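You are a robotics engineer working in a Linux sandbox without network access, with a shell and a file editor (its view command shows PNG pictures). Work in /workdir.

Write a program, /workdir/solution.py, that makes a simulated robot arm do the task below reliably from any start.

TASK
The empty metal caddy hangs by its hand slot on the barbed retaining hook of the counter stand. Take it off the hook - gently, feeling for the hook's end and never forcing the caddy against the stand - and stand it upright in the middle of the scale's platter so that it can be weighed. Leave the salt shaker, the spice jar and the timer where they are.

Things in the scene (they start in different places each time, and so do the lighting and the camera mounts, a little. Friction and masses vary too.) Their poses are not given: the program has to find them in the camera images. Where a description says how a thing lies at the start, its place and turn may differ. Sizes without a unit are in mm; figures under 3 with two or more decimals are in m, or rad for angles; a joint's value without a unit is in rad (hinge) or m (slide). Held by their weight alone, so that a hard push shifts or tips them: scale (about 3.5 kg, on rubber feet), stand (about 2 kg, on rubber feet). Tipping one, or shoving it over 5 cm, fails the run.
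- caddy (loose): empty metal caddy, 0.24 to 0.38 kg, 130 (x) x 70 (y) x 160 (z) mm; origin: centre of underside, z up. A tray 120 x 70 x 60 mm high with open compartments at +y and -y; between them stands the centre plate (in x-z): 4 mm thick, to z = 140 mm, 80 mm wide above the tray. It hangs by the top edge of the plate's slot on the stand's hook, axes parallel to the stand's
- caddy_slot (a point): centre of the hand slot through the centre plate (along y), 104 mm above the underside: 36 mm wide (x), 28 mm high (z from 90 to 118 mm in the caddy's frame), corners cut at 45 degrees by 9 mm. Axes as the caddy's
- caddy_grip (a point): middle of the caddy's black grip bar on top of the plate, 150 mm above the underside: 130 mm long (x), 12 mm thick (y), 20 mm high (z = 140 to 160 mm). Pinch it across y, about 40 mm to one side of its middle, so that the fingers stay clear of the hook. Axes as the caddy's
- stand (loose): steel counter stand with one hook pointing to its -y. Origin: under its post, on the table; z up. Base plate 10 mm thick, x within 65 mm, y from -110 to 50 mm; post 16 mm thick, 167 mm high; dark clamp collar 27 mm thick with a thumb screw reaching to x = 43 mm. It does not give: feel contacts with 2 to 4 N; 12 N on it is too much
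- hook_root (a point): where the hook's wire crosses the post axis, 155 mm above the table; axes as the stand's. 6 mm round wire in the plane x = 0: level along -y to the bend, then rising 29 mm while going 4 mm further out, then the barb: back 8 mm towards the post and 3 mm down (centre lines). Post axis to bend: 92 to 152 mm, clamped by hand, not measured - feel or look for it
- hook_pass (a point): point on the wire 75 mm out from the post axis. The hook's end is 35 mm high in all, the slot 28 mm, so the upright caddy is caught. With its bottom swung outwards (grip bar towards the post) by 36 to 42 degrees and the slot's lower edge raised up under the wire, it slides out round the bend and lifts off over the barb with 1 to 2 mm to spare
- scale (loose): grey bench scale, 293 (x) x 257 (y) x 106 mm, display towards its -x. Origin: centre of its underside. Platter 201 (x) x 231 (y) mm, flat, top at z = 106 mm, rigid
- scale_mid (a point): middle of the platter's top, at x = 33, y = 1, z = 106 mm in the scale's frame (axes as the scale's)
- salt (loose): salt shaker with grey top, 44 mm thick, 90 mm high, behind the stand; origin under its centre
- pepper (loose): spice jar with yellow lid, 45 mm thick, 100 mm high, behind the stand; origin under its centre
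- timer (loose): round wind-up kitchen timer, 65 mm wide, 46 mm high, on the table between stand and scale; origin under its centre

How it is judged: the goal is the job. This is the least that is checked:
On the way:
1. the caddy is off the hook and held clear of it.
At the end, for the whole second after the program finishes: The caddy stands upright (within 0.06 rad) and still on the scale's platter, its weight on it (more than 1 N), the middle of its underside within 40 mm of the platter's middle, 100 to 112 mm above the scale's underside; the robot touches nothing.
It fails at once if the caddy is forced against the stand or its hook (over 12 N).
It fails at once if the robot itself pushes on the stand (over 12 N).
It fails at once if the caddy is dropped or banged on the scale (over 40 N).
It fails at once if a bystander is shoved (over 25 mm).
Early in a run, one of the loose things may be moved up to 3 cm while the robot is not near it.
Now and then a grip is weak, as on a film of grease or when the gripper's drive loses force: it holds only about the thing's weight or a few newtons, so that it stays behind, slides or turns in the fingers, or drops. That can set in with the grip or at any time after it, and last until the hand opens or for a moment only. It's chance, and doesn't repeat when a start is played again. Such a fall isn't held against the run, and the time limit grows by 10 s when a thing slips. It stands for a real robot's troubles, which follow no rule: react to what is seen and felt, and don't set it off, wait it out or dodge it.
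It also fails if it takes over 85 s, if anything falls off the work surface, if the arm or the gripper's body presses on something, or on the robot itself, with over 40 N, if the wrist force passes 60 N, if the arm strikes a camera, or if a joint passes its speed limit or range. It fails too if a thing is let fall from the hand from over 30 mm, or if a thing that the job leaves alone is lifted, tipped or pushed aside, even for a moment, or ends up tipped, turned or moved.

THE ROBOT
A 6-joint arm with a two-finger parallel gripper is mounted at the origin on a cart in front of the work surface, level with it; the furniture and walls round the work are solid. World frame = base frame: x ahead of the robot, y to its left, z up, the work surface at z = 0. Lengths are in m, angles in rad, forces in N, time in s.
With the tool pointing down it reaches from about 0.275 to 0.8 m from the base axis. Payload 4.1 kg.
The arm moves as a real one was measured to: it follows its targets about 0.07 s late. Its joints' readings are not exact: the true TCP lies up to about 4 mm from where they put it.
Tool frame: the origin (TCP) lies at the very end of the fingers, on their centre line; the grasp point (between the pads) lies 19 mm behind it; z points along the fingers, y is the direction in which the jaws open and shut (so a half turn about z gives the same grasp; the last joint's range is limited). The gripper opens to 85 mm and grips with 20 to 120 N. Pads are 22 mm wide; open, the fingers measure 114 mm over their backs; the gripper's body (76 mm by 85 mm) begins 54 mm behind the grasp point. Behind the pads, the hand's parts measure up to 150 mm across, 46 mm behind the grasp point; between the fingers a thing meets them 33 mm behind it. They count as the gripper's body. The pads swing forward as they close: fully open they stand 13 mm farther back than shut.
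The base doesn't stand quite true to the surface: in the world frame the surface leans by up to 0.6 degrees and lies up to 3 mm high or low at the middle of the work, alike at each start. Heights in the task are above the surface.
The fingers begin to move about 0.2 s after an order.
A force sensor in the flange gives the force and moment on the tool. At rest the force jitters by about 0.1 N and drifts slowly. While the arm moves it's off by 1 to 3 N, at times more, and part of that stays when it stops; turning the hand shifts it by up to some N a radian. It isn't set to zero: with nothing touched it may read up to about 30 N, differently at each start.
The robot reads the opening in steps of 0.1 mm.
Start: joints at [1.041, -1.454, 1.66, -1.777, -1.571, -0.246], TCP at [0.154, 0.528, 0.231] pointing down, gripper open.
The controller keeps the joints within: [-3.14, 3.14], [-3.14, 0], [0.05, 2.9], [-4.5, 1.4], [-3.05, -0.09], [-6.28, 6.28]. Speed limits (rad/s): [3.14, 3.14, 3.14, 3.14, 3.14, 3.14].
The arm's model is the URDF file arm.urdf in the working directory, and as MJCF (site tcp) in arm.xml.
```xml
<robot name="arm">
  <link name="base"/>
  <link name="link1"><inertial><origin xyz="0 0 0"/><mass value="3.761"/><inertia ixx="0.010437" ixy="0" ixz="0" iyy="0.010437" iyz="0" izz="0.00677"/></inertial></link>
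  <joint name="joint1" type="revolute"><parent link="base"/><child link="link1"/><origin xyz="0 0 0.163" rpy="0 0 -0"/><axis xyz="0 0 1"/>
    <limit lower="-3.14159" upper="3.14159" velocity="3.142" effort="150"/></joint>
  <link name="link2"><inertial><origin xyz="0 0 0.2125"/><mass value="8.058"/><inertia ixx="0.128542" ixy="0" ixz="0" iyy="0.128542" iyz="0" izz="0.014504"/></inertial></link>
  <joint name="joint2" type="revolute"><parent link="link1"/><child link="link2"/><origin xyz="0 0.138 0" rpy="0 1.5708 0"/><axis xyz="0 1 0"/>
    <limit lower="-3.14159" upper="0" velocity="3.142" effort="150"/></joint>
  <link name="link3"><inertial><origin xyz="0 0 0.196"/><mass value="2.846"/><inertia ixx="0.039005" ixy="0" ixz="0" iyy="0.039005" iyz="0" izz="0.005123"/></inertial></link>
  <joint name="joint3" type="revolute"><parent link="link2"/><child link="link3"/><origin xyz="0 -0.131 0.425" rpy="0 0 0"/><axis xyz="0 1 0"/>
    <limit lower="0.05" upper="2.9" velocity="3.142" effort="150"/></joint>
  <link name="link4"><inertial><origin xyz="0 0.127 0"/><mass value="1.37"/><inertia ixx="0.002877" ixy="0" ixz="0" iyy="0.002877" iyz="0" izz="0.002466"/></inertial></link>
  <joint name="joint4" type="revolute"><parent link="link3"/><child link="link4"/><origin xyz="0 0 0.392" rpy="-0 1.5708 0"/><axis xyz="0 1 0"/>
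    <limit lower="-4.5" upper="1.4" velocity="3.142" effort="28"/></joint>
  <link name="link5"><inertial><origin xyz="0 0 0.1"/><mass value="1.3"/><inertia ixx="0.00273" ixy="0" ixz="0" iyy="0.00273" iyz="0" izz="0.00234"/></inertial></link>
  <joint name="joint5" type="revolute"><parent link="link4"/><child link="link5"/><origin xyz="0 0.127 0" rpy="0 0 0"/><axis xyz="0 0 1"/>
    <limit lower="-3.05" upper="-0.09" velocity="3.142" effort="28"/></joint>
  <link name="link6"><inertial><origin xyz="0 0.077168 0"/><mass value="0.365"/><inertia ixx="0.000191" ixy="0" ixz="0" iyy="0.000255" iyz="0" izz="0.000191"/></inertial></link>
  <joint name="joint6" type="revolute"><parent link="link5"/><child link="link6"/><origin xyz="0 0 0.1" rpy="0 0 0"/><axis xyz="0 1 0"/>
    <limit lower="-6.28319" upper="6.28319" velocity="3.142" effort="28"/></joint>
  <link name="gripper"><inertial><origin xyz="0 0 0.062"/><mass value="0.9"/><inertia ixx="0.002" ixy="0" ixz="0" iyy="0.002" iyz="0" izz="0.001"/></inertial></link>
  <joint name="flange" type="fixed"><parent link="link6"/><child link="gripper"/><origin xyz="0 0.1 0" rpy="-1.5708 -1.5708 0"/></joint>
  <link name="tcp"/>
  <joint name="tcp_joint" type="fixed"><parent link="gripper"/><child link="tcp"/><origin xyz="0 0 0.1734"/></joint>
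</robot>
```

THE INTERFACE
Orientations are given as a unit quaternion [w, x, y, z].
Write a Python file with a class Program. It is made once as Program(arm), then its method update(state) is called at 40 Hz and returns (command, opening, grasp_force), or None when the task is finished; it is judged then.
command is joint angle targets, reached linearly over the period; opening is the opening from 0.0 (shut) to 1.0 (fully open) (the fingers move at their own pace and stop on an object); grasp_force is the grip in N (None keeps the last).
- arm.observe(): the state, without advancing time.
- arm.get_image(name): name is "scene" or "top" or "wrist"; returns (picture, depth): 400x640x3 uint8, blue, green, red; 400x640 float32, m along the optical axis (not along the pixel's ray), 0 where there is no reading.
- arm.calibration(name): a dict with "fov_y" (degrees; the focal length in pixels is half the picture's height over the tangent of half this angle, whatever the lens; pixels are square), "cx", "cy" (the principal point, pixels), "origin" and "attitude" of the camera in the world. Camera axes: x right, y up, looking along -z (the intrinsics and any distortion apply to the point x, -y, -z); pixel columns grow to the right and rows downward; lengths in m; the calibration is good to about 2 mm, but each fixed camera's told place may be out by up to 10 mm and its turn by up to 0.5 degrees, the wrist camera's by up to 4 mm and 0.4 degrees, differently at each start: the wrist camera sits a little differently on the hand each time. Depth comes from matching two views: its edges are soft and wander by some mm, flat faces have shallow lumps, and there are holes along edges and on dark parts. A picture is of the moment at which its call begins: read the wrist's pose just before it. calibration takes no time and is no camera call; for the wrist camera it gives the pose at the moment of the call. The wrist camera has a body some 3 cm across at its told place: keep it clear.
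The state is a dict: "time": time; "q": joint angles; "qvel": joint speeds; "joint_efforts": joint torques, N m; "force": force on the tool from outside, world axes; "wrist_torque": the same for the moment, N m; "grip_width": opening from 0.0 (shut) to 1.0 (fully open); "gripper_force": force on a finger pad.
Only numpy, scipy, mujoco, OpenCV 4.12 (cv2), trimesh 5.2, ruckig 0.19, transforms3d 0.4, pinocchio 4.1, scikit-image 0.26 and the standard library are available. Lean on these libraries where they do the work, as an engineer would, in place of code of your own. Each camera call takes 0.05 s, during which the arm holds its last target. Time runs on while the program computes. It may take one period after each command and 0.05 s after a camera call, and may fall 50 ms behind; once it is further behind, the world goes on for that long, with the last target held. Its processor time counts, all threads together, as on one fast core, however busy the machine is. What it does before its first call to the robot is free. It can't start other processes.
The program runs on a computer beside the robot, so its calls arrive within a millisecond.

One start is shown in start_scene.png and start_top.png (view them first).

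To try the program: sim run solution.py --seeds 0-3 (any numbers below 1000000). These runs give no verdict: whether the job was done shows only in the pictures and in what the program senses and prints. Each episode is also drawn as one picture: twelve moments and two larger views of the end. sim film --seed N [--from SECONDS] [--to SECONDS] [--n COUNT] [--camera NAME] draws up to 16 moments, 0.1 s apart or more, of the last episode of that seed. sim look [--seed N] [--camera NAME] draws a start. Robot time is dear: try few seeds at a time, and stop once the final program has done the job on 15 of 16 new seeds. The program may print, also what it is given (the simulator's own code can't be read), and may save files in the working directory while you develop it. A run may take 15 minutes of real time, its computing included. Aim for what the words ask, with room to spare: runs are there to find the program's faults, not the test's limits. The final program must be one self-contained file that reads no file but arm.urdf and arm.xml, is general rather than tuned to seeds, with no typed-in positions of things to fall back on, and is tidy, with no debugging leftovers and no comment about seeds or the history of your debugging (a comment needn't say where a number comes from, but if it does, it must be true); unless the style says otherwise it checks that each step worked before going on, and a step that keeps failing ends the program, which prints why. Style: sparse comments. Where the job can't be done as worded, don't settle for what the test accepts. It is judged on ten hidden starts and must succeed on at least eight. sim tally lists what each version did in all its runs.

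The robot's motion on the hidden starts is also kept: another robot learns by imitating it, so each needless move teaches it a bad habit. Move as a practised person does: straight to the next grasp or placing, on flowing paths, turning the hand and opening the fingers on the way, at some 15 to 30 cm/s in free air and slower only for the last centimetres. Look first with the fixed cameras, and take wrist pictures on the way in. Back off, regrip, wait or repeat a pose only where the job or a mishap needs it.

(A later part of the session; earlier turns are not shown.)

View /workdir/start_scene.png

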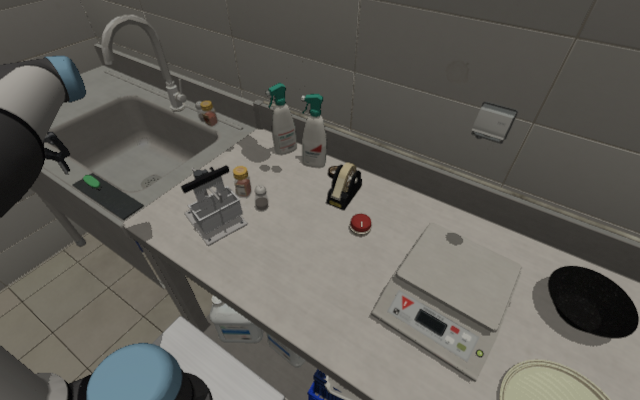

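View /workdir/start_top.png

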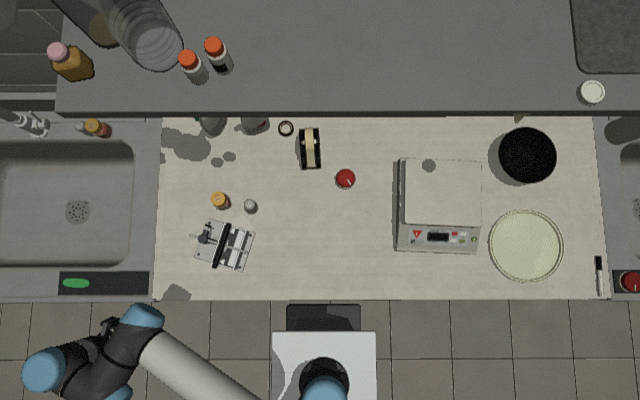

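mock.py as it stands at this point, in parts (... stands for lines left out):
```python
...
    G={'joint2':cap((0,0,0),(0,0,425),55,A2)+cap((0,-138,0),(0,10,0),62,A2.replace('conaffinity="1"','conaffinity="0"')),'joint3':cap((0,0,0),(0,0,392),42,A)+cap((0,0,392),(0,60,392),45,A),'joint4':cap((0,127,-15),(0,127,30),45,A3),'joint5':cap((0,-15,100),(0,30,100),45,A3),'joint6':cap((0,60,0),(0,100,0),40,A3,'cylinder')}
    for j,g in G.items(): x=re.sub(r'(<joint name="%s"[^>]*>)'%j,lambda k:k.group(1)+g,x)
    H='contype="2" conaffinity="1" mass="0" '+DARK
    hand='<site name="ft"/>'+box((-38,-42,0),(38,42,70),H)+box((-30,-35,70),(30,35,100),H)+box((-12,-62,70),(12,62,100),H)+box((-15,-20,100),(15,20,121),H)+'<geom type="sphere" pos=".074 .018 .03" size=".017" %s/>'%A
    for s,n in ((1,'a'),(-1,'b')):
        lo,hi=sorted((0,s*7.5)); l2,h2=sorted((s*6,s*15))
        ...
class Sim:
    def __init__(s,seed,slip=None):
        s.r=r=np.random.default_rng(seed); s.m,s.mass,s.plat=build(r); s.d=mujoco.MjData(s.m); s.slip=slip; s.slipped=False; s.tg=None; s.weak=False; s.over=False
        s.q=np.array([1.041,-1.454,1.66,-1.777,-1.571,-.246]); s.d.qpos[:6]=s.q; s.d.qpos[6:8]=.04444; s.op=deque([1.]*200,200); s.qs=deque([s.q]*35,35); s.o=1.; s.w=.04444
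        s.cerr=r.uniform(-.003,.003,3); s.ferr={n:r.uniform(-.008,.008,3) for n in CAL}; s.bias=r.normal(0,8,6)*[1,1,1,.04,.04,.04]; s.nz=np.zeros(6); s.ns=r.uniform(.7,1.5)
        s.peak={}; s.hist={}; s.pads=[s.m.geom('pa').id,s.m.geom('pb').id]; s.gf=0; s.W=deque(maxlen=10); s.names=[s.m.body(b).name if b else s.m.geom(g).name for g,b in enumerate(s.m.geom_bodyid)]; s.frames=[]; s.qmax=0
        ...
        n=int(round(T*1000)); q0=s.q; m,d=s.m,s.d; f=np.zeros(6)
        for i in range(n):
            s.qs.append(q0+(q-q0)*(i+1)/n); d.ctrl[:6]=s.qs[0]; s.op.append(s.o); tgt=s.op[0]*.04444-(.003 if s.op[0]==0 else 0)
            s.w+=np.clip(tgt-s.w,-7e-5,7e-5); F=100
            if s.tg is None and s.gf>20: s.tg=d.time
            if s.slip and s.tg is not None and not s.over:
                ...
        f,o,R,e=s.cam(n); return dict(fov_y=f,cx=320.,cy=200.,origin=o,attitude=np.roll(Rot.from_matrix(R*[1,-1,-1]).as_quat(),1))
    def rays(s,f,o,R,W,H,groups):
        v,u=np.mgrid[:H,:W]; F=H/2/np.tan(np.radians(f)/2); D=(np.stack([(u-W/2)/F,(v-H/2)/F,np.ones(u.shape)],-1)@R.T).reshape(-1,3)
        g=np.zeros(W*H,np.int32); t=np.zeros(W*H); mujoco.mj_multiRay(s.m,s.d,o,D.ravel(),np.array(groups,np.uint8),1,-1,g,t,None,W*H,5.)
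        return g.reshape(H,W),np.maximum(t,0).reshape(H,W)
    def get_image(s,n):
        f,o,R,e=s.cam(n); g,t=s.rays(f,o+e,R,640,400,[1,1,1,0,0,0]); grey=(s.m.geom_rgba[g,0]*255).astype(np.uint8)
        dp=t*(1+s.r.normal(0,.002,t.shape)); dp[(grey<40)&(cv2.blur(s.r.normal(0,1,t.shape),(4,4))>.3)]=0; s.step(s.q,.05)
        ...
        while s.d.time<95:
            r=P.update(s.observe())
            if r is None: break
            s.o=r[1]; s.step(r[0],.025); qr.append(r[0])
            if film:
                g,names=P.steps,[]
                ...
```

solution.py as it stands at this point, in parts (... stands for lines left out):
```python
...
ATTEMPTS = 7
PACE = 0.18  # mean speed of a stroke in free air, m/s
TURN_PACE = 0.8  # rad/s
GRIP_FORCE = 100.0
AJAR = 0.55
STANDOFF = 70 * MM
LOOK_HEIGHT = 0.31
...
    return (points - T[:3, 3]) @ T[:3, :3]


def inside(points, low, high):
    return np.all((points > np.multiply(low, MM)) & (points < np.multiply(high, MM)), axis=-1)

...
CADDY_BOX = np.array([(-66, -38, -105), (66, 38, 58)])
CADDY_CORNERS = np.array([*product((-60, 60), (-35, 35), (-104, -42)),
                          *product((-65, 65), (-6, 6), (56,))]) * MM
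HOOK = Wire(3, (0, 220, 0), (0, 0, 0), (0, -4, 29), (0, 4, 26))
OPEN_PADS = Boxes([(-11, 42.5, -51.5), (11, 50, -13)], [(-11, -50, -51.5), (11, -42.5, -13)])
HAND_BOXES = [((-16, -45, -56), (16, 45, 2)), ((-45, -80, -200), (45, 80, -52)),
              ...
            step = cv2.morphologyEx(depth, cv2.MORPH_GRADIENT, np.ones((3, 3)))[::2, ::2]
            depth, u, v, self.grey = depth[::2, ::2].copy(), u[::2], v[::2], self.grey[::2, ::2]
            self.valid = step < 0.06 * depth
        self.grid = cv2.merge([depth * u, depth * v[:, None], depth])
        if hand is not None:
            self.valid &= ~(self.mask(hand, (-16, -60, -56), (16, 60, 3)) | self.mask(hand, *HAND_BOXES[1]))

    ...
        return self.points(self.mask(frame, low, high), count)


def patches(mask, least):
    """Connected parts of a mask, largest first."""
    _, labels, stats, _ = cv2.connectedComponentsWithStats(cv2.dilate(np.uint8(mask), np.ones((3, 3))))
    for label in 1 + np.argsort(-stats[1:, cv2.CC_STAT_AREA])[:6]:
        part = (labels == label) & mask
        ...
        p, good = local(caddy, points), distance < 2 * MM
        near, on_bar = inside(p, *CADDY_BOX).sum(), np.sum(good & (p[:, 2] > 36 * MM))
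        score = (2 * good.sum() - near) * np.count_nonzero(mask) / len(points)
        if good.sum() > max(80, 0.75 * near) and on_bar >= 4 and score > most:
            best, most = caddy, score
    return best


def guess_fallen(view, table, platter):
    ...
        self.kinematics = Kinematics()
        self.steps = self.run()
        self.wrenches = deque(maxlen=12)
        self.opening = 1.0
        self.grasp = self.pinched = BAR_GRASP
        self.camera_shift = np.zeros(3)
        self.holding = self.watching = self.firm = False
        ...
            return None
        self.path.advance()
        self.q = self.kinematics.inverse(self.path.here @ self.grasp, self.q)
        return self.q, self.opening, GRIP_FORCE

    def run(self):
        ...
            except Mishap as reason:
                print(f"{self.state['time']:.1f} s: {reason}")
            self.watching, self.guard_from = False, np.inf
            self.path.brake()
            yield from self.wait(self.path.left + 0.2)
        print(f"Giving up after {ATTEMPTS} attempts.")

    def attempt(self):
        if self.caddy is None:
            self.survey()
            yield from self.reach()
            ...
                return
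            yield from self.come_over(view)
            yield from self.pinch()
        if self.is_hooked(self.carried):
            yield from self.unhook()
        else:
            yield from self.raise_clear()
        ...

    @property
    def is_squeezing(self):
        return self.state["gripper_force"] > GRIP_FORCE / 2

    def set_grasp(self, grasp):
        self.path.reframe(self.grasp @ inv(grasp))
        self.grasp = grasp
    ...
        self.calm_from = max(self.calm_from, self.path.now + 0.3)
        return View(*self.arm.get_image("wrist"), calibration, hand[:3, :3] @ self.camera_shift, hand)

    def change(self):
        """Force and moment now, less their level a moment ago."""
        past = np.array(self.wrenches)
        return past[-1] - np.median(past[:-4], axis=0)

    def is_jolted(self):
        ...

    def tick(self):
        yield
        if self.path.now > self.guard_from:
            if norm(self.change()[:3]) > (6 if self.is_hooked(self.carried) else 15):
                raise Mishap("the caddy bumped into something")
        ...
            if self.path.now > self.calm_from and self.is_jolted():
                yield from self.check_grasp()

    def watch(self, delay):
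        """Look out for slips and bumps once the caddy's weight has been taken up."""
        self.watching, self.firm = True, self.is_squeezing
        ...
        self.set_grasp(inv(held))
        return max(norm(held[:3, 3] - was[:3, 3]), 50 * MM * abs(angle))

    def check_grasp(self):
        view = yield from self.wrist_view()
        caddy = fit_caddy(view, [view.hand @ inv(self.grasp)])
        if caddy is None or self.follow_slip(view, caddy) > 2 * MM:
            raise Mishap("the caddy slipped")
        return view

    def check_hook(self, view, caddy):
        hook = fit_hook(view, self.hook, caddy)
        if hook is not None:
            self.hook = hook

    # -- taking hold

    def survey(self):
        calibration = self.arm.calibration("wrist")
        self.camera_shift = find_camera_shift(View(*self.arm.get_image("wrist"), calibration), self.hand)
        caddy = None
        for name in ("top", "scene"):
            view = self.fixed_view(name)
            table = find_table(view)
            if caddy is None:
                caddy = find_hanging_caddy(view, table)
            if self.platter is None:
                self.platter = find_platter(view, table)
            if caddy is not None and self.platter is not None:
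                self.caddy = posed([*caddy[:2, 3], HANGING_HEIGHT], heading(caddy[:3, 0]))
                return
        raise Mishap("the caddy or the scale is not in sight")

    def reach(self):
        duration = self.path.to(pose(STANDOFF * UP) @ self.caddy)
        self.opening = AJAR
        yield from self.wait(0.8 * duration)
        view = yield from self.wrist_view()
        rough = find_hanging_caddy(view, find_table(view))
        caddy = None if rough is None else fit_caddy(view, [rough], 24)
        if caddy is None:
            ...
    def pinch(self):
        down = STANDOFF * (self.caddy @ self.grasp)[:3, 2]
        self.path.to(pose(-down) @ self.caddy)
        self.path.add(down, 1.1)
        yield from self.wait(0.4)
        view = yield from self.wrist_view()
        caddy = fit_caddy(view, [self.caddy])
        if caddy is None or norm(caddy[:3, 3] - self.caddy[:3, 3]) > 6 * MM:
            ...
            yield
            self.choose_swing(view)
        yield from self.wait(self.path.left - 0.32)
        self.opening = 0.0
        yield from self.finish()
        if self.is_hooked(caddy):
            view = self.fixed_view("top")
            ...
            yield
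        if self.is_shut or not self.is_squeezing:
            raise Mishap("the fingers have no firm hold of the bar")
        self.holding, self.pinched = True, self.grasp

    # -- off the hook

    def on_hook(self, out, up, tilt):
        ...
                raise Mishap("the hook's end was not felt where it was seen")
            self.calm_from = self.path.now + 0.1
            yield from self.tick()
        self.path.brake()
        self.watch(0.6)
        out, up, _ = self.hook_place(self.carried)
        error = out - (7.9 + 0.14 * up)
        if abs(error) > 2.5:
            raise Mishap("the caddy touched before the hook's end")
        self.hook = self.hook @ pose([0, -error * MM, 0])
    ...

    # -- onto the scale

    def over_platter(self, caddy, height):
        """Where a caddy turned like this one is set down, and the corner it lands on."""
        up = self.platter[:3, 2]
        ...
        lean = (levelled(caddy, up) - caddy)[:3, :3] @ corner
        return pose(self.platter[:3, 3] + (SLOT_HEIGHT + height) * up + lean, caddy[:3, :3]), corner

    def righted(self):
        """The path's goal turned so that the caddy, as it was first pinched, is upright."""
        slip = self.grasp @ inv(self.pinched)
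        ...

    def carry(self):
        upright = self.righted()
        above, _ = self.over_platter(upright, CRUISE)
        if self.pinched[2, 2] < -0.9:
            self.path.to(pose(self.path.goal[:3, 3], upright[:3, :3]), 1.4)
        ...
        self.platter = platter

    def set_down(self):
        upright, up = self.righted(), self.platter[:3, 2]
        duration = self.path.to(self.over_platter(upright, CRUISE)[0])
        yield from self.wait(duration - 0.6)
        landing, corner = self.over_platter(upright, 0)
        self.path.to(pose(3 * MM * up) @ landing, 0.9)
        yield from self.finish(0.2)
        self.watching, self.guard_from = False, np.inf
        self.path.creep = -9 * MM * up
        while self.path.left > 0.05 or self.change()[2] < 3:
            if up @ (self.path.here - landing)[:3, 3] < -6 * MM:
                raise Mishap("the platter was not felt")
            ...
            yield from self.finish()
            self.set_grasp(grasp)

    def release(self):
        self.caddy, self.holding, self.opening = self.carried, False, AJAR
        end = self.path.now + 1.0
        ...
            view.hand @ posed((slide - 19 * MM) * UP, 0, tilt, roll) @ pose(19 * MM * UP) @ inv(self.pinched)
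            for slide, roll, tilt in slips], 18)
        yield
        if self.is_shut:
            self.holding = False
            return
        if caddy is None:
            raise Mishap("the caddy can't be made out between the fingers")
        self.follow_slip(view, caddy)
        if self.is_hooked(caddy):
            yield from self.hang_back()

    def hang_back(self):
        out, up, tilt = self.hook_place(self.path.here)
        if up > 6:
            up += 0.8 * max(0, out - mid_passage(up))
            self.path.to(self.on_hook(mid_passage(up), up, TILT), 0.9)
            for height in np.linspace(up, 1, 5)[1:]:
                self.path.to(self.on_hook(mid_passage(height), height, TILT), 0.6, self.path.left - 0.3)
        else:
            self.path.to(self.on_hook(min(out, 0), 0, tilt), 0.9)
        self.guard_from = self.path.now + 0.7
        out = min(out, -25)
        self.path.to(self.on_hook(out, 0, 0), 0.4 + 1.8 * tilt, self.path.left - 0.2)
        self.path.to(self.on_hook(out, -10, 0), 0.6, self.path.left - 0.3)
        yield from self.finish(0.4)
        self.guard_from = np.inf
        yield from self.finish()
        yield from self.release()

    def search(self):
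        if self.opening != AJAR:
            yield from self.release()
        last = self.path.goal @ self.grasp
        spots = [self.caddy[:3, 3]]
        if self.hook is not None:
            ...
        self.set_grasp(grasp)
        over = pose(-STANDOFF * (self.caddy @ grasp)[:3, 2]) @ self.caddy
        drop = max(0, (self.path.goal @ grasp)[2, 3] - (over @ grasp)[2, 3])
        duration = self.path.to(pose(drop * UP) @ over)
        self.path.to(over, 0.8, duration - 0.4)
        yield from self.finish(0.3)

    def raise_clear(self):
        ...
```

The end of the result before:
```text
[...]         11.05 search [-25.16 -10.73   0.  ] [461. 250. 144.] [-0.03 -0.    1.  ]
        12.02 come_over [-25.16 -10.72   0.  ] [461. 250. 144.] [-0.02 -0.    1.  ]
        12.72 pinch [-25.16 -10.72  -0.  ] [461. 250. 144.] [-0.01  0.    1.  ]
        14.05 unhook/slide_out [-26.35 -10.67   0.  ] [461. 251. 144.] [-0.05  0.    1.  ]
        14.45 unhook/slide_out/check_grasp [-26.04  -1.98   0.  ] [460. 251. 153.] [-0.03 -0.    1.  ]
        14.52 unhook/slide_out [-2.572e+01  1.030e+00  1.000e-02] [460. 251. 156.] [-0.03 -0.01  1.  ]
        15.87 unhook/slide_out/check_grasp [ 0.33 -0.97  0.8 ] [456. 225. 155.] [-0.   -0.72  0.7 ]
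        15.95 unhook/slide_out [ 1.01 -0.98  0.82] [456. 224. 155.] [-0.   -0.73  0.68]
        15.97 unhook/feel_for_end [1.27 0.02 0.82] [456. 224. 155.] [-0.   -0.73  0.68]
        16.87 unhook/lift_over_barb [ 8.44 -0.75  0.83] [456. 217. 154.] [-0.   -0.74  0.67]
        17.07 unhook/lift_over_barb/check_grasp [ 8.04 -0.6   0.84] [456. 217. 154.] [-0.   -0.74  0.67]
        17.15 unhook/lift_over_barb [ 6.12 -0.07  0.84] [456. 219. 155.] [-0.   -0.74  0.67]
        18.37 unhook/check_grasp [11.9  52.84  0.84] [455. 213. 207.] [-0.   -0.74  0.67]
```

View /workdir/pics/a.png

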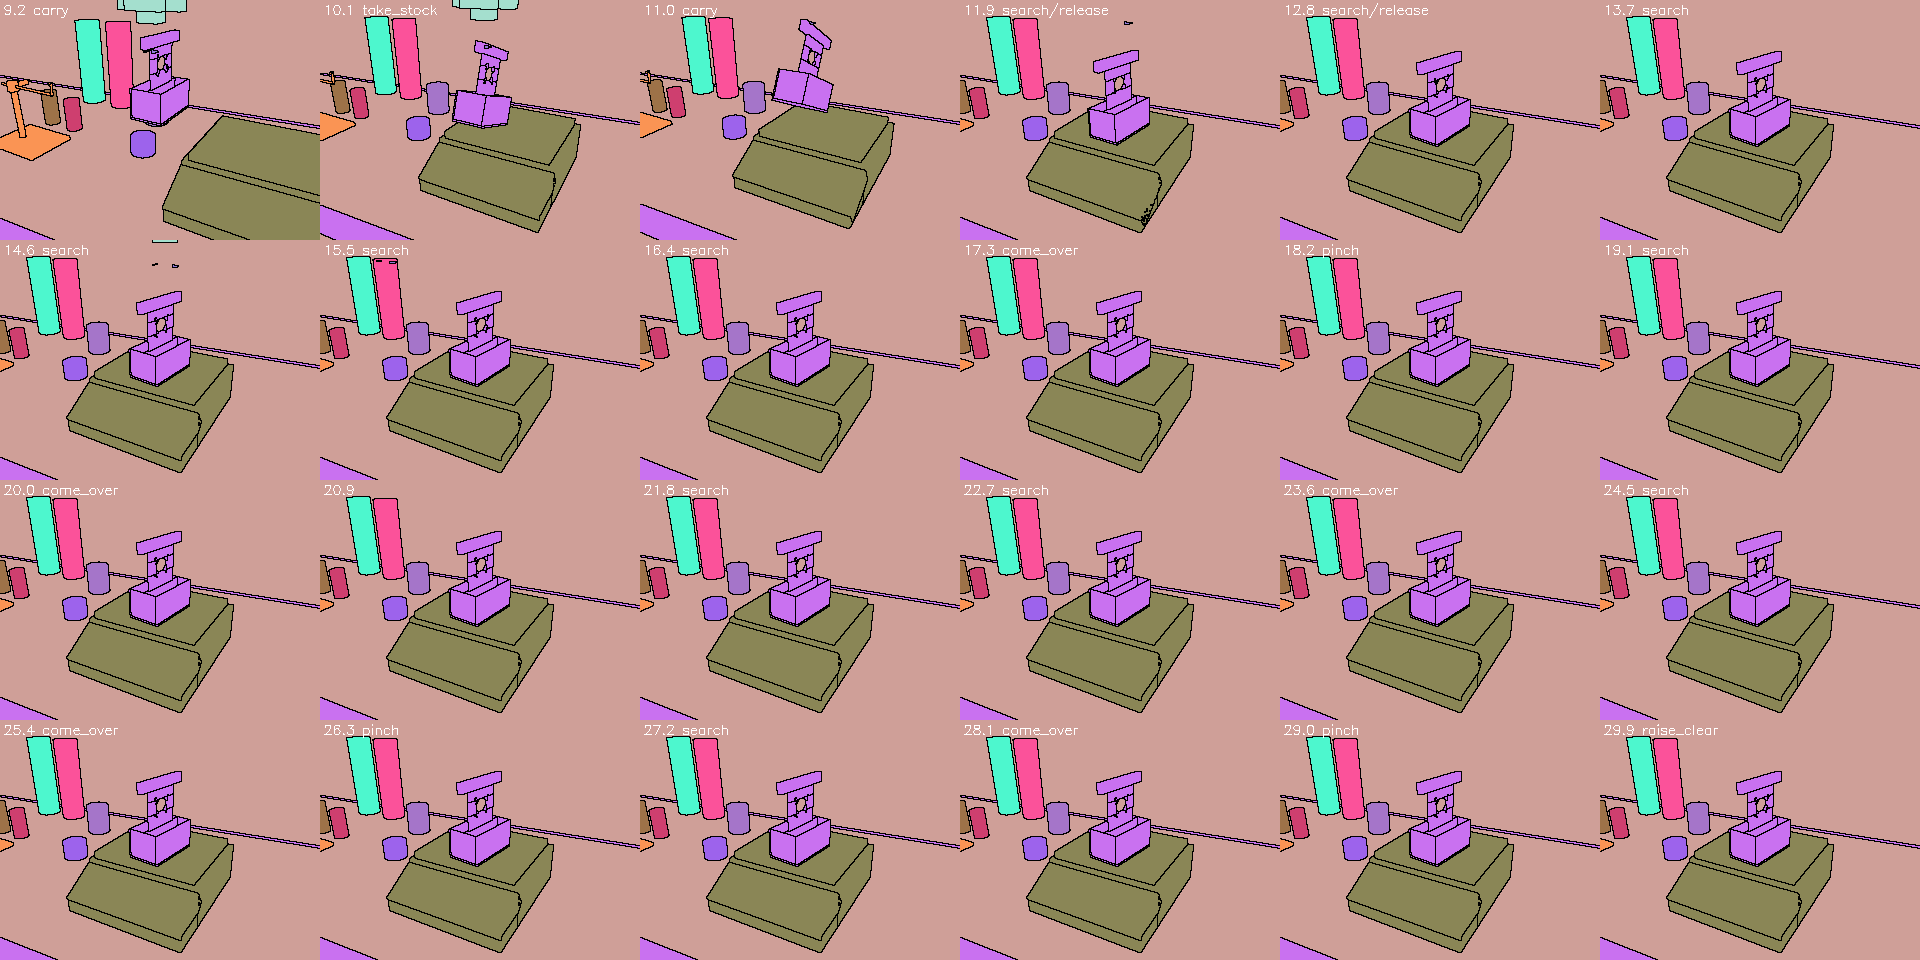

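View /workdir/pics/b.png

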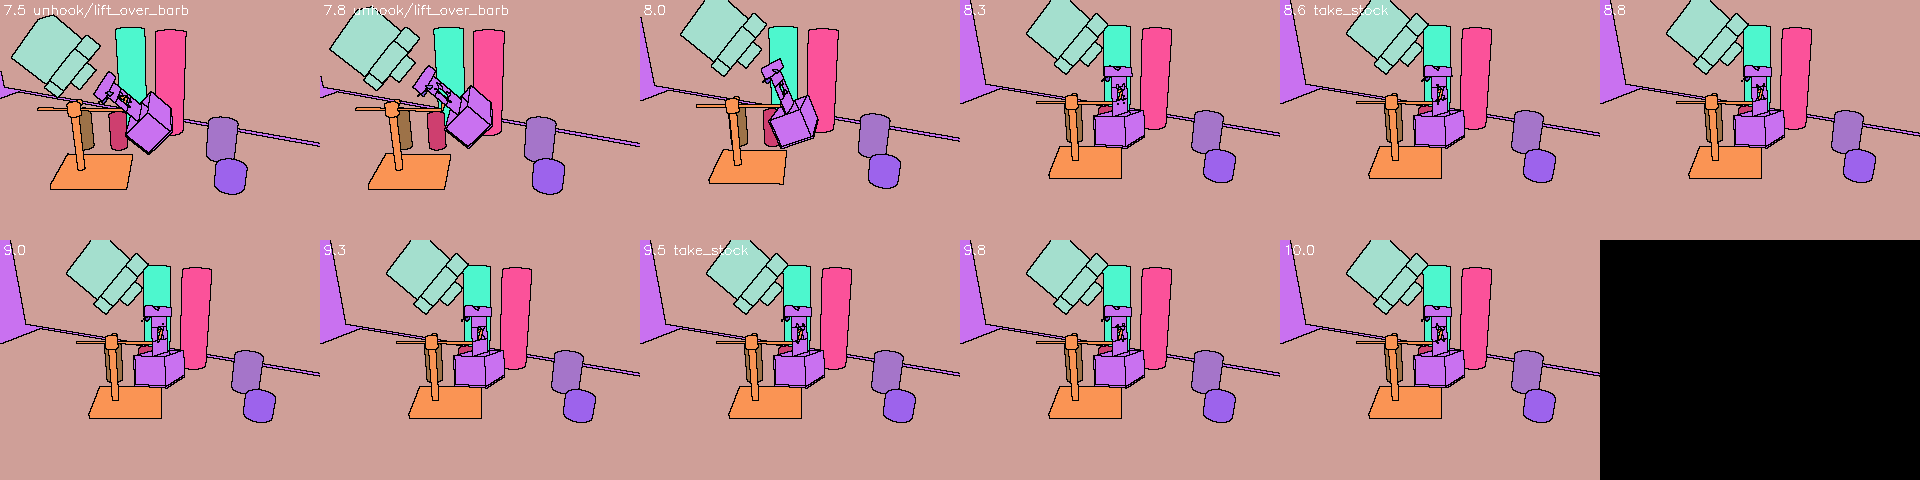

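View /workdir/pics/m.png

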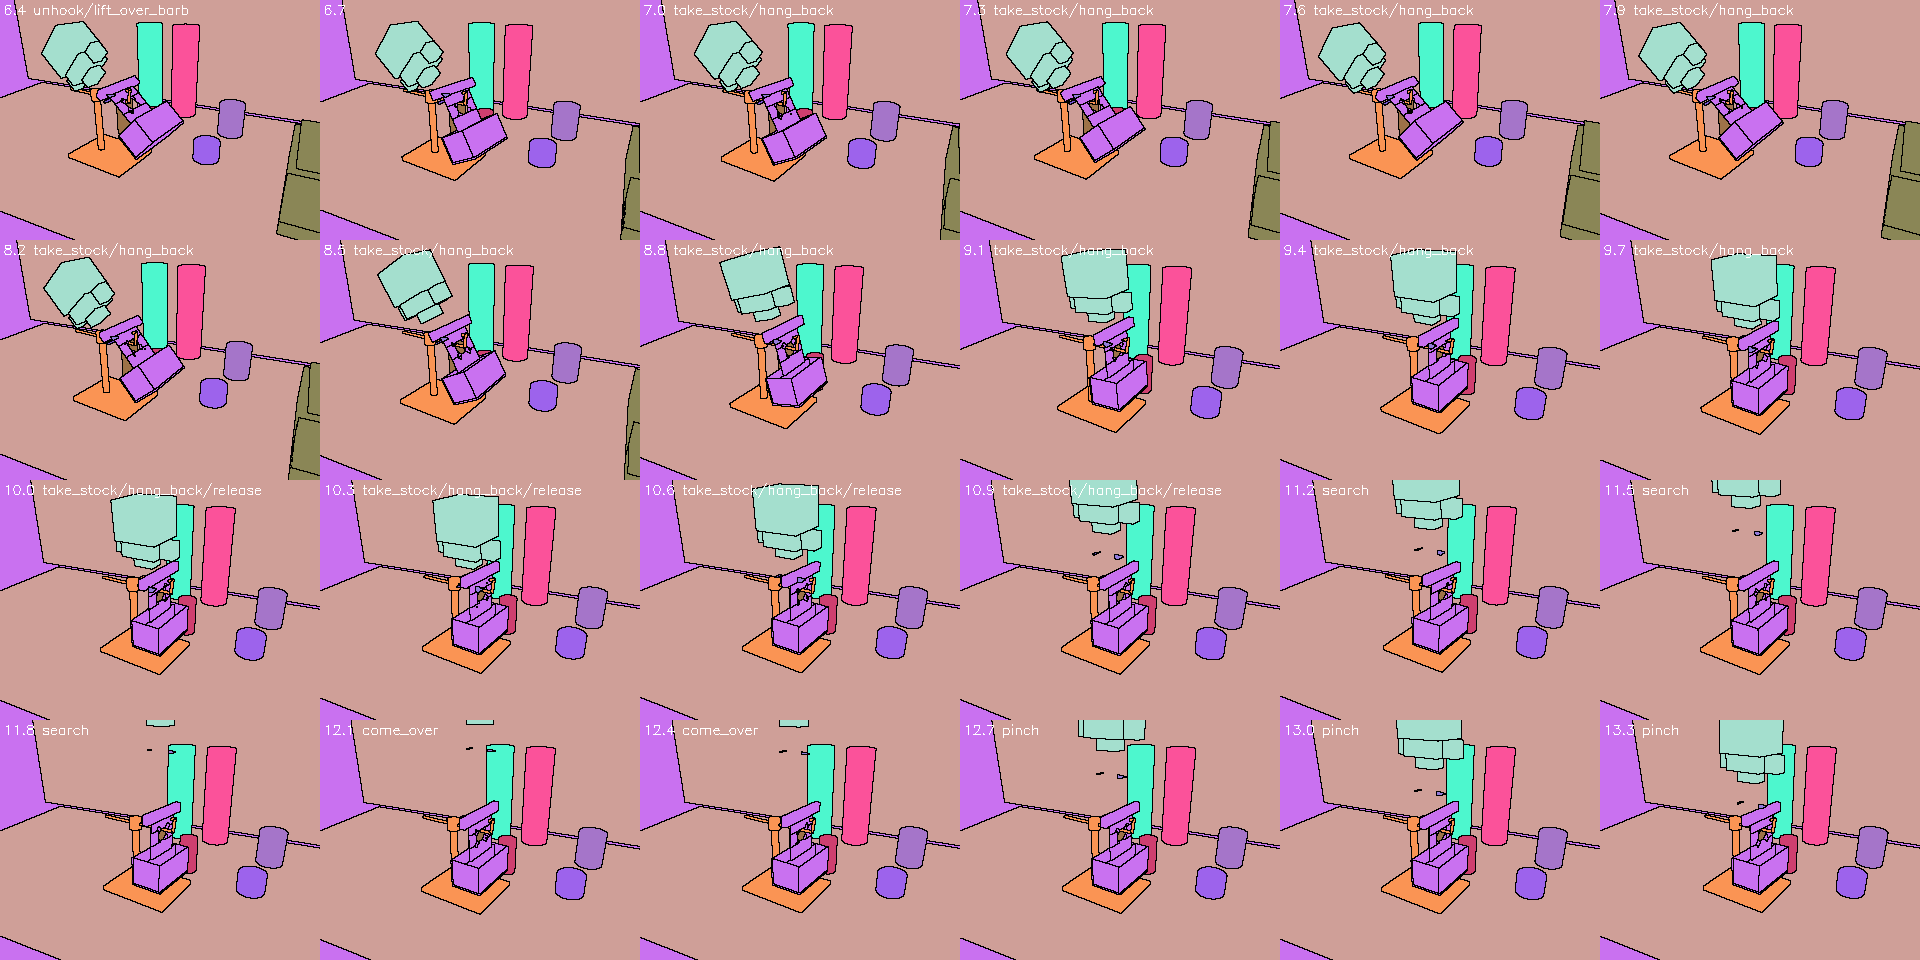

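```bash
cd /workdir; python3 - <<'E'
s=open('solution.py').read()
def rep(a,b):
    global s
    assert s.count(a)==1,(s.count(a),a); s=s.replace(a,b)
def between(a,b,new):
    global s
    i=s.index(a); j=s.index(b,i); s=s[:i]+new+s[j:]
rep("GRIP_FORCE = 100.0\n","FIRM_GRIP, LIGHT_GRIP = 100.0, 25.0\n")
rep('''HOOK = Wire(''','''CADDY_CORE = np.array([*product(range(-55, 56, 10), (0,), (48,)),
                       *product((-45, 0, 45), (-22, 22), (-102,)),
                       *product((-30, 30), (0,), (-70, -25, 20))]) * MM
HOOK = Wire(''')
rep('''def inside(points''','''def lowest(caddy):
    return apply(caddy, CADDY_CORNERS)[:, 2].min()


def inside(points''')
rep('''        self.grid = cv2.merge([depth * u, depth * v[:, None], depth])
''','''        self.grid, self.u, self.v = cv2.merge([depth * u, depth * v[:, None], depth]), u, v
''')
rep('''

def patches(''','''
    def sees_through(self, points):
        """Which of the points lie in space that the picture shows to be empty."""
        x, y, z = local(self.camera, points).T
        column, row = np.searchsorted(self.u, x / z), np.searchsorted(self.v, y / z)
        framed = (column > 0) & (column < len(self.u)) & (row > 0) & (row < len(self.v))
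        return framed & (self.grid[row * framed, column * framed, 2] > z + 8 * MM)


def patches(''')
rep('''        if good.sum() > max(80, 0.75 * near) and on_bar >= 4 and score > most:
            best, most = caddy, score
''','''        if good.sum() > max(80, 0.75 * near) and on_bar >= 4 and score > most:
            if lowest(caddy) > -12 * MM and view.sees_through(apply(caddy, CADDY_CORE)).sum() <= 3:
                best, most = caddy, score
''')
rep("self.opening = 1.0\n","self.opening, self.force = 1.0, FIRM_GRIP\n")
rep("return self.q, self.opening, GRIP_FORCE","return self.q, self.opening, self.force")
rep('''self.state["gripper_force"] > GRIP_FORCE / 2''','''self.state["gripper_force"] > self.force / 2''')
rep('''            self.path.brake()
            yield from self.wait(self.path.left + 0.2)
''','''            self.path.brake()
            if self.is_on_hook:
                # A light grip gives before the hook does.
                self.force = LIGHT_GRIP
            yield from self.wait(self.path.left + 0.2)
''')
rep('''        if self.is_hooked(self.carried):
            yield from self.unhook()''','''        self.force = FIRM_GRIP
        if self.is_on_hook:
            yield from self.unhook()''')
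rep('''    def set_grasp(self''','''    @property
    def is_on_hook(self):
        return self.holding and self.is_hooked(self.carried)

    def set_grasp(self''')
rep('''    def change(self):
        """Force and moment now, less their level a moment ago."""
        past = np.array(self.wrenches)
        return past[-1] - np.median(past[:-4], axis=0)''','''    def change(self, samples=1):
        """Force and moment now, less their level a moment ago."""
        past = np.array(self.wrenches)
        return past[-samples:].mean(0) - np.median(past[:-4], axis=0)''')
between("        if self.path.now > self.guard_from:","    def watch(",'''        if self.path.now > self.guard_from and norm(self.change(2)[:3]) > (6 if self.is_on_hook else 15):
            raise Mishap("something is in the way")
        if not self.watching:
            return
        slackened, self.firm = self.firm and not self.is_squeezing, self.is_squeezing
        if self.is_shut or (slackened and self.is_on_hook):
            raise Mishap("the grip gave way")
        if slackened or (self.path.now > self.calm_from and self.is_jolted()):
            yield from self.check_grasp()

''')
between("    def check_grasp(","    def check_hook(",'''    def check_grasp(self):
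        """A slip ends the attempt on the hook; in free air the path makes up for the sag."""
        view = yield from self.wrist_view()
        caddy = fit_caddy(view, [view.hand @ inv(self.grasp)])
        if caddy is None:
            raise Mishap("the caddy slipped")
        on_hook, height = self.is_on_hook, lowest(self.path.goal)
        if self.follow_slip(view, caddy) > 2 * MM:
            if on_hook or self.is_on_hook:
                raise Mishap("the caddy slipped")
            self.path.add(max(0, height - lowest(self.path.goal)) * UP, 0.4)
        return view

    def find_in_hand(self):
        """Look for the caddy anywhere between the fingers."""
        view = yield from self.wrist_view()
        caddy = fit_caddy(view, [view.hand @ inv(self.grasp)])
        if caddy is None:
            slips = product((0, 15 * MM), np.radians([0, -18, 18, -36, 36]),
                            [0] if self.is_squeezing else np.radians([0, -20, 20, -40, 40]))
            caddy = fit_caddy(view, [
                view.hand @ posed((slide - 19 * MM) * UP, 0, tilt, roll) @ pose(19 * MM * UP) @ inv(self.pinched)
                for slide, roll, tilt in slips], 18)
        if caddy is None:
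            raise Mishap("the caddy can't be made out between the fingers")
        self.follow_slip(view, caddy)
        return caddy

''')
rep('''        self.path.add(down, 1.1)
''','''        self.path.add(down, 1.1)
        self.guard_from = self.path.now
''')
rep('''        self.opening = 0.0
''','''        self.opening, self.force, self.guard_from = 0.0, FIRM_GRIP, np.inf
''')
rep('''        self.holding, self.pinched = True, self.grasp
''','''        self.holding, self.pinched = True, self.grasp
        yield from self.find_in_hand()
''')
between("        while self.path.left > 0.05 or self.change()[2] < 3:","    def release(",'''        yield from self.finish(0.05)
        while self.change()[2] < 2.5 and lowest(inv(self.platter) @ self.path.here) > -4 * MM:
            yield
        self.path.brake()
        for _ in range(4):
            caddy = inv(self.platter) @ (yield from self.find_in_hand())
            if lowest(caddy) > 3 * MM:
                raise Mishap("the caddy has not come down on the platter")
            if caddy[2, 2] > np.cos(0.04):
                return
            yield from self.roll_flat()
        raise Mishap("the caddy won't stand flat")

    def roll_flat(self):
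        """Roll a caddy that has turned in the fingers about the edge it stands on."""
        grasp = self.grasp
        self.set_grasp(pose(-self.lowest_corner(self.path.goal)) @ grasp)
        self.path.to(levelled(self.path.goal, self.platter[:3, 2]), 1.3)
        yield from self.finish()
        self.set_grasp(grasp)

''')
between("    def over_platter(","    def righted(",'''    def lowest_corner(self, caddy):
        return min(CADDY_CORNERS, key=lambda corner: self.platter[:3, 2] @ caddy[:3, :3] @ corner)

    def over_platter(self, caddy, height):
        """Where a caddy turned like this one must come down to end up flat in the middle."""
        up = self.platter[:3, 2]
        lean = (levelled(caddy, up) - caddy)[:3, :3] @ self.lowest_corner(caddy)
        return pose(self.platter[:3, 3] + (SLOT_HEIGHT + height) * up + lean, caddy[:3, :3])

''')
rep("above, _ = self.over_platter(upright, CRUISE)","above = self.over_platter(upright, CRUISE)")
between("        upright, up = self.righted(), self.platter[:3, 2]","        yield from self.finish(0.2)",'''        duration = self.path.to(self.over_platter(self.righted(), CRUISE))
        yield from self.wait(duration - 0.6)
        self.path.to(self.over_platter(self.righted(), 3 * MM), 0.9)
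''')
rep("self.path.creep = -9 * MM * up","self.path.creep = -9 * MM * UP")
between('''        view = yield from self.wrist_view()
        slips = product((0, 15 * MM), np.radians([0, -18, 18, -36, 36]),
                        [0] if self.is_squeezing else np.radians([0, -20, 20]))''',"    def search(",'''        if self.is_shut:
            self.holding = False
            return
        caddy = yield from self.find_in_hand()
        if self.is_hooked(caddy):
            perched = self.hook_place(caddy)[1] > 12
            if self.is_squeezing or not perched:
                yield from self.hang_back()
            yield from self.release()

    def hang_back(self):
        out, up, tilt = self.hook_place(self.path.here)
        self.guard_from = self.path.now + 0.8
        if up > 6:
            up += 0.8 * max(0, out - mid_passage(up))
            self.path.to(self.on_hook(mid_passage(up), up, TILT), 0.9)
            for height in np.linspace(up, 1, 5)[1:]:
                self.path.to(self.on_hook(mid_passage(height), height, TILT), 0.6, self.path.left - 0.3)
        else:
            self.path.to(self.on_hook(min(out, 0), 0, tilt), 0.9)
        yield from self.finish()
        yield from self.find_in_hand()
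        out = min(out, -25)
        self.path.to(self.on_hook(out, 2, 0), 0.4 + 1.8 * tilt)
        yield from self.finish()
        yield from self.find_in_hand()
        self.guard_from = np.inf
        self.path.to(self.on_hook(out, -9.5, 0))
        yield from self.finish()

''')
rep('''        duration = self.path.to(pose(drop * UP) @ over)
''','''        duration = self.path.to(pose(drop * UP) @ over)
        self.guard_from = self.path.now
''')
open('solution.py','w').write(s)

s=open('mock.py').read()
between("        g=np.zeros(W*H,np.int32)","    def get_image",'''        D=D.reshape(H,W,3); G=np.full((H,W),-1); T=np.full((H,W),9.); m,d=s.m,s.d; sg=np.array([[a,b,c] for a in(-1,1) for b in(-1,1) for c in(-1,1)])
        for g in range(m.ngeom):
            if not groups[m.geom_group[g]]: continue
            Rg=d.geom_xmat[g].reshape(3,3); pg=d.geom_xpos[g]; c=((sg*m.geom_aabb[g,3:])@Rg.T+pg-o)@R
            if c[:,2].max()<0: continue
            if c[:,2].min()<.005: sl=np.s_[:,:]
            else:
                uv=c[:,:2]/c[:,2:]*F+[W/2,H/2]; a=np.maximum(uv.min(0),0).astype(int); b=np.maximum(uv.max(0)+2,0).astype(int); sl=np.s_[a[1]:b[1],a[0]:b[0]]
            e=(o-pg)@Rg; r=D[sl]@Rg+1e-12; z=m.geom_size[g]
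            if r.size==0: continue
            with np.errstate(all='ignore'):
                if m.geom_type[g]==6:
                    a,b=(-z-e)/r,(z-e)/r; n,f_=np.minimum(a,b).max(-1),np.maximum(a,b).min(-1); t=np.where(n<f_,n,9)
                else:
                    def quad(r,e):
                        A=(r*r).sum(-1); B=r@e; q=np.sqrt(B*B-A*(e@e-z[0]**2)); return (-B-q)/A,(-B+q)/A
                    n,f_=quad(r[...,:2],e[:2]); a,b=(-z[1]-e[2])/r[...,2],(z[1]-e[2])/r[...,2]; n=np.maximum(n,np.minimum(a,b)); t=np.where(n<np.minimum(f_,np.maximum(a,b)),n,9)
                    if m.geom_type[g]==3:
                        for k in(-1,1): t=np.fmin(t,quad(r,e-[0,0,k*z[1]])[0])
            k=(t>0)&(t<T[sl]); T[sl][k]=t[k]; G[sl][k]=g
        return G,np.where(G<0,0,T)
''')
rep("""size=".017" %s/>'%A""","""size=".017" %s/>'%A""")
rep("s.w+=np.clip(tgt-s.w,-7e-5,7e-5); F=100","s.w+=np.clip(tgt-s.w,-7e-5,7e-5); s.Fs.append(s.F); F=s.Fs[0]")
rep("s.o=1.; s.w=.04444","s.o=1.; s.w=.04444; s.F=100; s.Fs=deque([100]*200,200)")
rep("s.o=r[1]; s.step","s.o=r[1]; s.F=r[2]; s.step")
open('mock.py','w').write(s)
E
time python3 mock.py slip 0 60 -0.3 7.2 | cut -c1-300 | paste - - | sed 's/\t */ || /'
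```

```text
OK   0 ('drive', 0.99, 0.38, 1.7) t=21.0 off=2 qv=1.4 up=[0. 0. 1.] {} || 4.8 s: the grip gave way
OK   1 ('grease', 4.23, 0.28, 1.04) t=15.8 off=2 qv=1.5 up=[0. 0. 1.] {} || 9.7 s: the caddy slipped
OK   2 ('drive', -0.18, 0.16, 1.83) t=13.0 off=4 qv=1.3 up=[-0.  0.  1.] {} || 
OK   3 ('drive', 2.38, 99, 1.27) t=23.1 off=2 qv=1.4 up=[0. 0. 1.] {} || 6.1 s: the grip gave way
OK   4 ('grease', 1.63, 99, 1.59) t=22.7 off=2 qv=1.4 up=[0. 0. 1.] {} || 5.3 s: the caddy slipped
OK   5 ('drive', 0.68, 99, 1.26) t=20.7 off=1 qv=2.1 up=[0. 0. 1.] {} || 4.5 s: the grip gave way
OK   6 ('grease', 6.68, 99, 1.57) t=14.0 off=4 qv=1.4 up=[0. 0. 1.] {} || 
OK   7 ('drive', 4.21, 99, 1.09) t=33.5 off=3 qv=1.9 up=[-0.  0.  1.] {'caddy-stand': (25.4, 17.8)} || 7.9 s: the grip gave way | 12.1 s: the caddy is not where it was | 14.5 s: the caddy is not where it was | 18.7 s: the fingers have no firm hold of the bar
OK   8 ('grease', 5.82, 99, 1.04) t=15.7 off=6 qv=1.4 up=[-0.  0.  1.] {} || 9.6 s: the caddy slipped
OK   9 ('grease', 5.8, 99, 1.98) t=16.6 off=0 qv=1.2 up=[-0.  0.  1.] {} || 10.3 s: the caddy slipped
OK   10 ('drive', 2.15, 99, 1.14) t=23.2 off=2 qv=1.3 up=[-0.  0.  1.] {'caddy-stand': (8.6, 6.6)} || 5.7 s: the grip gave way
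OK   11 ('drive', 3.72, 99, 1.98) t=27.7 off=8 qv=1.3 up=[-0.  0.  1.] {'caddy-stand': (11.0, 10.9)} || 7.3 s: the grip gave way | 8.8 s: something is in the way
OK   12 ('grease', 3.92, 99, 0.9) t=19.9 off=2 qv=1.4 up=[-0.  0.  1.] {'caddy-table': (12.3, 9.7)} || 7.7 s: the caddy slipped | 9.6 s: the caddy slipped
OK   13 ('drive', 5.55, 99, 1.83) t=16.2 off=1 qv=1.3 up=[0. 0. 1.] {} || 9.8 s: the caddy slipped
OK   14 ('grease', 0.29, 0.36, 1.34) t=20.1 off=1 qv=1.4 up=[-0.  0.  1.] {} || 4.6 s: the caddy slipped
FAIL 15 ('drive', 4.09, 99, 1.99) t=18.9 off=442 qv=1.2 up=[0.3 0.1 0.9] {'caddy-stand': (262.9, 18.2)} || 7.8 s: the grip gave way | 14.2 s: something is in the way | 15.1 s: something is in the way | 15.9 s: something is in the way | 16.8 s: something is in the way | 17.2 s: the caddy can't be made out between the fingers | 18.1 s: something is in the way | Giving up after 7 attempts.
OK   16 ('drive', 4.25, 99, 0.91) t=23.3 off=2 qv=1.5 up=[-0.  0.  1.] {'caddy-table': (17.4, 9.8)} || 8.2 s: the caddy slipped | 9.3 s: the caddy slipped | 9.8 s: the caddy can't be made out between the fingers | 10.1 s: the caddy can't be made out between the fingers
OK   17 ('drive', 3.02, 99, 1.5) t=24.2 off=2 qv=1.3 up=[-0.  0.  1.] {} || 7.1 s: the grip gave way
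OK   18 ('drive', 5.86, 0.49, 1.52) t=15.9 off=1 qv=1.4 up=[-0.  0.  1.] {} || 9.8 s: the caddy slipped
OK   19 ('drive', 3.11, 0.45, 1.78) t=23.9 off=2 qv=1.4 up=[0. 0. 1.] {'caddy-stand': (11.3, 7.3)} || 6.5 s: the grip gave way
OK   20 ('grease', 2.67, 99, 1.79) t=14.4 off=2 qv=1.6 up=[-0.  0.  1.] {} || 
OK   21 ('drive', 1.83, 0.11, 1.65) t=23.1 off=2 qv=1.2 up=[-0.  0.  1.] {} || 5.8 s: the grip gave way
FAIL 22 ('grease', 0.31, 99, 0.94) t=23.0 off=411 qv=1.3 up=[0. 0. 1.] {} || 4.2 s: the caddy slipped | 10.0 s: the caddy is not where it was | 12.4 s: the caddy is not where it was | 14.9 s: the caddy is not where it was | 17.3 s: the caddy is not where it was | 19.7 s: the caddy is not where it was | 22.2 s: the caddy is not where it was | Giving up after 7 attempts.
OK   23 ('drive', 6.59, 99, 1.58) t=17.3 off=13 qv=1.2 up=[-0.  0.  1.] {} || 10.7 s: the caddy slipped
OK   24 ('grease', 6.49, 99, 1.7) t=14.1 off=18 qv=1.4 up=[-0.  0.  1.] {} || 
OK   25 ('drive', 1.64, 99, 1.86) t=22.0 off=4 qv=1.8 up=[-0.  0.  1.] {} || 5.5 s: the grip gave way
OK   26 ('drive', 4.42, 0.15, 1.11) t=14.1 off=2 qv=1.9 up=[0. 0. 1.] {} || 
OK   27 ('drive', 4.16, 99, 0.84) t=24.4 off=1 qv=1.8 up=[0. 0. 1.] {'caddy-stand': (96.9, 16.3), 'caddy-table': (14.4, 9.9)} || 8.3 s: the caddy slipped | 9.5 s: the caddy slipped | 9.9 s: the caddy can't be made out between the fingers | 16.3 s: something is in the way | 18.2 s: something is in the way
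OK   28 ('drive', 3.92, 99, 0.81) t=26.5 off=2 qv=1.8 up=[-0.  0.  1.] {'caddy-stand': (9.4, 13.1)} || 7.8 s: the grip gave way
OK   29 ('drive', 2.6, 0.36, 1.02) t=23.5 off=2 qv=1.6 up=[0. 0. 1.] {} || 6.1 s: the grip gave way
OK   30 ('drive', 5.87, 0.1, 1.02) t=14.1 off=3 qv=1.5 up=[0. 0. 1.] {} || 
OK   31 ('grease', -0.11, 99, 1.49) t=20.8 off=7 qv=1.9 up=[0. 0. 1.] {} || 4.7 s: the caddy slipped
OK   32 ('drive', 6.83, 0.36, 1.61) t=13.8 off=4 qv=1.5 up=[-0.  0.  1.] {} || 
OK   33 ('grease', 1.46, 0.5, 1.66) t=22.9 off=1 qv=1.2 up=[-0.  0.  1.] {} || 5.6 s: the caddy slipped
OK   34 ('drive', 6.25, 0.47, 1.55) t=16.3 off=1 qv=1.6 up=[-0.  0.  1.] {'caddy-scale': (56.6, 10.2)} || 10.2 s: something is in the way
OK   35 ('drive', 0.91, 0.11, 1.9) t=20.9 off=5 qv=1.2 up=[-0.  0.  1.] {} || 4.7 s: the grip gave way
OK   36 ('grease', 2.55, 99, 1.93) t=16.0 off=6 qv=1.3 up=[0. 0. 1.] {} || 9.8 s: the caddy slipped
OK   37 ('grease', 5.71, 99, 0.85) t=19.3 off=2 qv=1.5 up=[0. 0. 1.] {} || 9.7 s: the caddy slipped | 10.3 s: the grip gave way
OK   38 ('grease', 2.02, 99, 1.35) t=24.5 off=2 qv=1.4 up=[0. 0. 1.] {} || 6.2 s: the caddy touched before the hook's end
OK   39 ('grease', 0.44, 99, 1.26) t=20.4 off=5 qv=1.5 up=[-0.  0.  1.] {} || 4.2 s: the caddy slipped
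FAIL 40 ('drive', 3.3, 0.31, 1.71) t=10.7 off=451 qv=0.8 up=[ 0.  -0.6  0.8] {'caddy-stand': (13.4, 8.3)} || 7.2 s: the grip gave way | 8.4 s: the caddy can't be made out between the fingers | 8.7 s: the caddy can't be made out between the fingers | 9.0 s: the caddy can't be made out between the fingers | 9.3 s: the caddy can't be made out between the fingers | 9.6 s: the caddy can't be made out betw
OK   41 ('grease', 5.56, 0.38, 1.62) t=16.1 off=2 qv=1.3 up=[0. 0. 1.] {} || 9.8 s: the caddy slipped
OK   42 ('drive', 2.71, 0.45, 1.33) t=23.6 off=4 qv=1.3 up=[-0.  0.  1.] {'caddy-stand': (13.6, 6.7)} || 6.2 s: the grip gave way
OK   43 ('drive', 2.49, 99, 1.7) t=23.1 off=1 qv=1.6 up=[0. 0. 1.] {} || 6.5 s: the grip gave way
OK   44 ('drive', 0.47, 99, 1.84) t=19.9 off=2 qv=1.4 up=[0. 0. 1.] {} || 4.1 s: the grip gave way
OK   45 ('grease', 6.14, 99, 1.91) t=17.1 off=23 qv=1.2 up=[-0.  0.  1.] {} || 10.3 s: the caddy slipped
OK   46 ('drive', 1.97, 0.38, 1.47) t=22.9 off=3 qv=1.5 up=[0. 0. 1.] {'caddy-timer': (7.2, 6.2)} || 6.1 s: the grip gave way
OK   47 ('grease', 5.8, 99, 1.36) t=16.3 off=2 qv=1.1 up=[-0.  0.  1.] {} || 10.0 s: the caddy slipped
OK   48 ('grease', 2.89, 0.22, 1.49) t=12.6 off=2 qv=1.3 up=[0. 0. 1.] {} || 
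OK   49 ('drive', 0.59, 0.48, 1.06) t=19.7 off=2 qv=1.6 up=[0. 0. 1.] {} || 4.2 s: the grip gave way
OK   50 ('drive', 3.8, 99, 1.68) t=26.5 off=2 qv=1.2 up=[0. 0. 1.] {'caddy-stand': (11.4, 9.7)} || 7.6 s: the grip gave way
OK   51 ('grease', 1.93, 99, 0.9) t=23.2 off=3 qv=1.4 up=[-0.  0.  1.] {} || 6.3 s: the caddy touched before the hook's end
OK   52 ('grease', 1.19, 0.16, 1.03) t=22.1 off=2 qv=1.2 up=[-0.  0.  1.] {'caddy-stand': (9.3, 5.3)} || 5.2 s: something is in the way
OK   53 ('drive', 3.31, 99, 1.92) t=26.9 off=2 qv=1.7 up=[-0.  0.  1.] {'caddy-stand': (9.2, 7.6)} || 6.7 s: the grip gave way | 8.3 s: something is in the way | 10.0 s: something is in the way
OK   54 ('grease', 2.0, 0.43, 0.97) t=23.0 off=3 qv=1.6 up=[0. 0. 1.] {} || 5.8 s: the caddy touched before the hook's end
OK   55 ('grease', 5.74, 99, 1.68) t=16.1 off=3 qv=1.2 up=[0. 0. 1.] {} || 9.8 s: the caddy slipped
OK   56 ('grease', 0.38, 0.33, 1.28) t=19.8 off=3 qv=1.6 up=[0. 0. 1.] {} || 4.1 s: the caddy slipped
OK   57 ('drive', 0.62, 0.27, 1.5) t=20.6 off=2 qv=1.3 up=[-0.  0.  1.] {} || 4.5 s: the grip gave way
OK   58 ('drive', 3.37, 99, 1.01) t=25.7 off=1 qv=1.4 up=[-0.  0.  1.] {'caddy-stand': (11.3, 7.0)} || 6.8 s: the grip gave way
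OK   59 ('drive', 0.89, 99, 1.75) t=21.2 off=2 qv=1.6 up=[0. 0. 1.] {} || 4.4 s: the grip gave way

real	3m15.791s
user	11m36.946s
sys	0m34.591s
```

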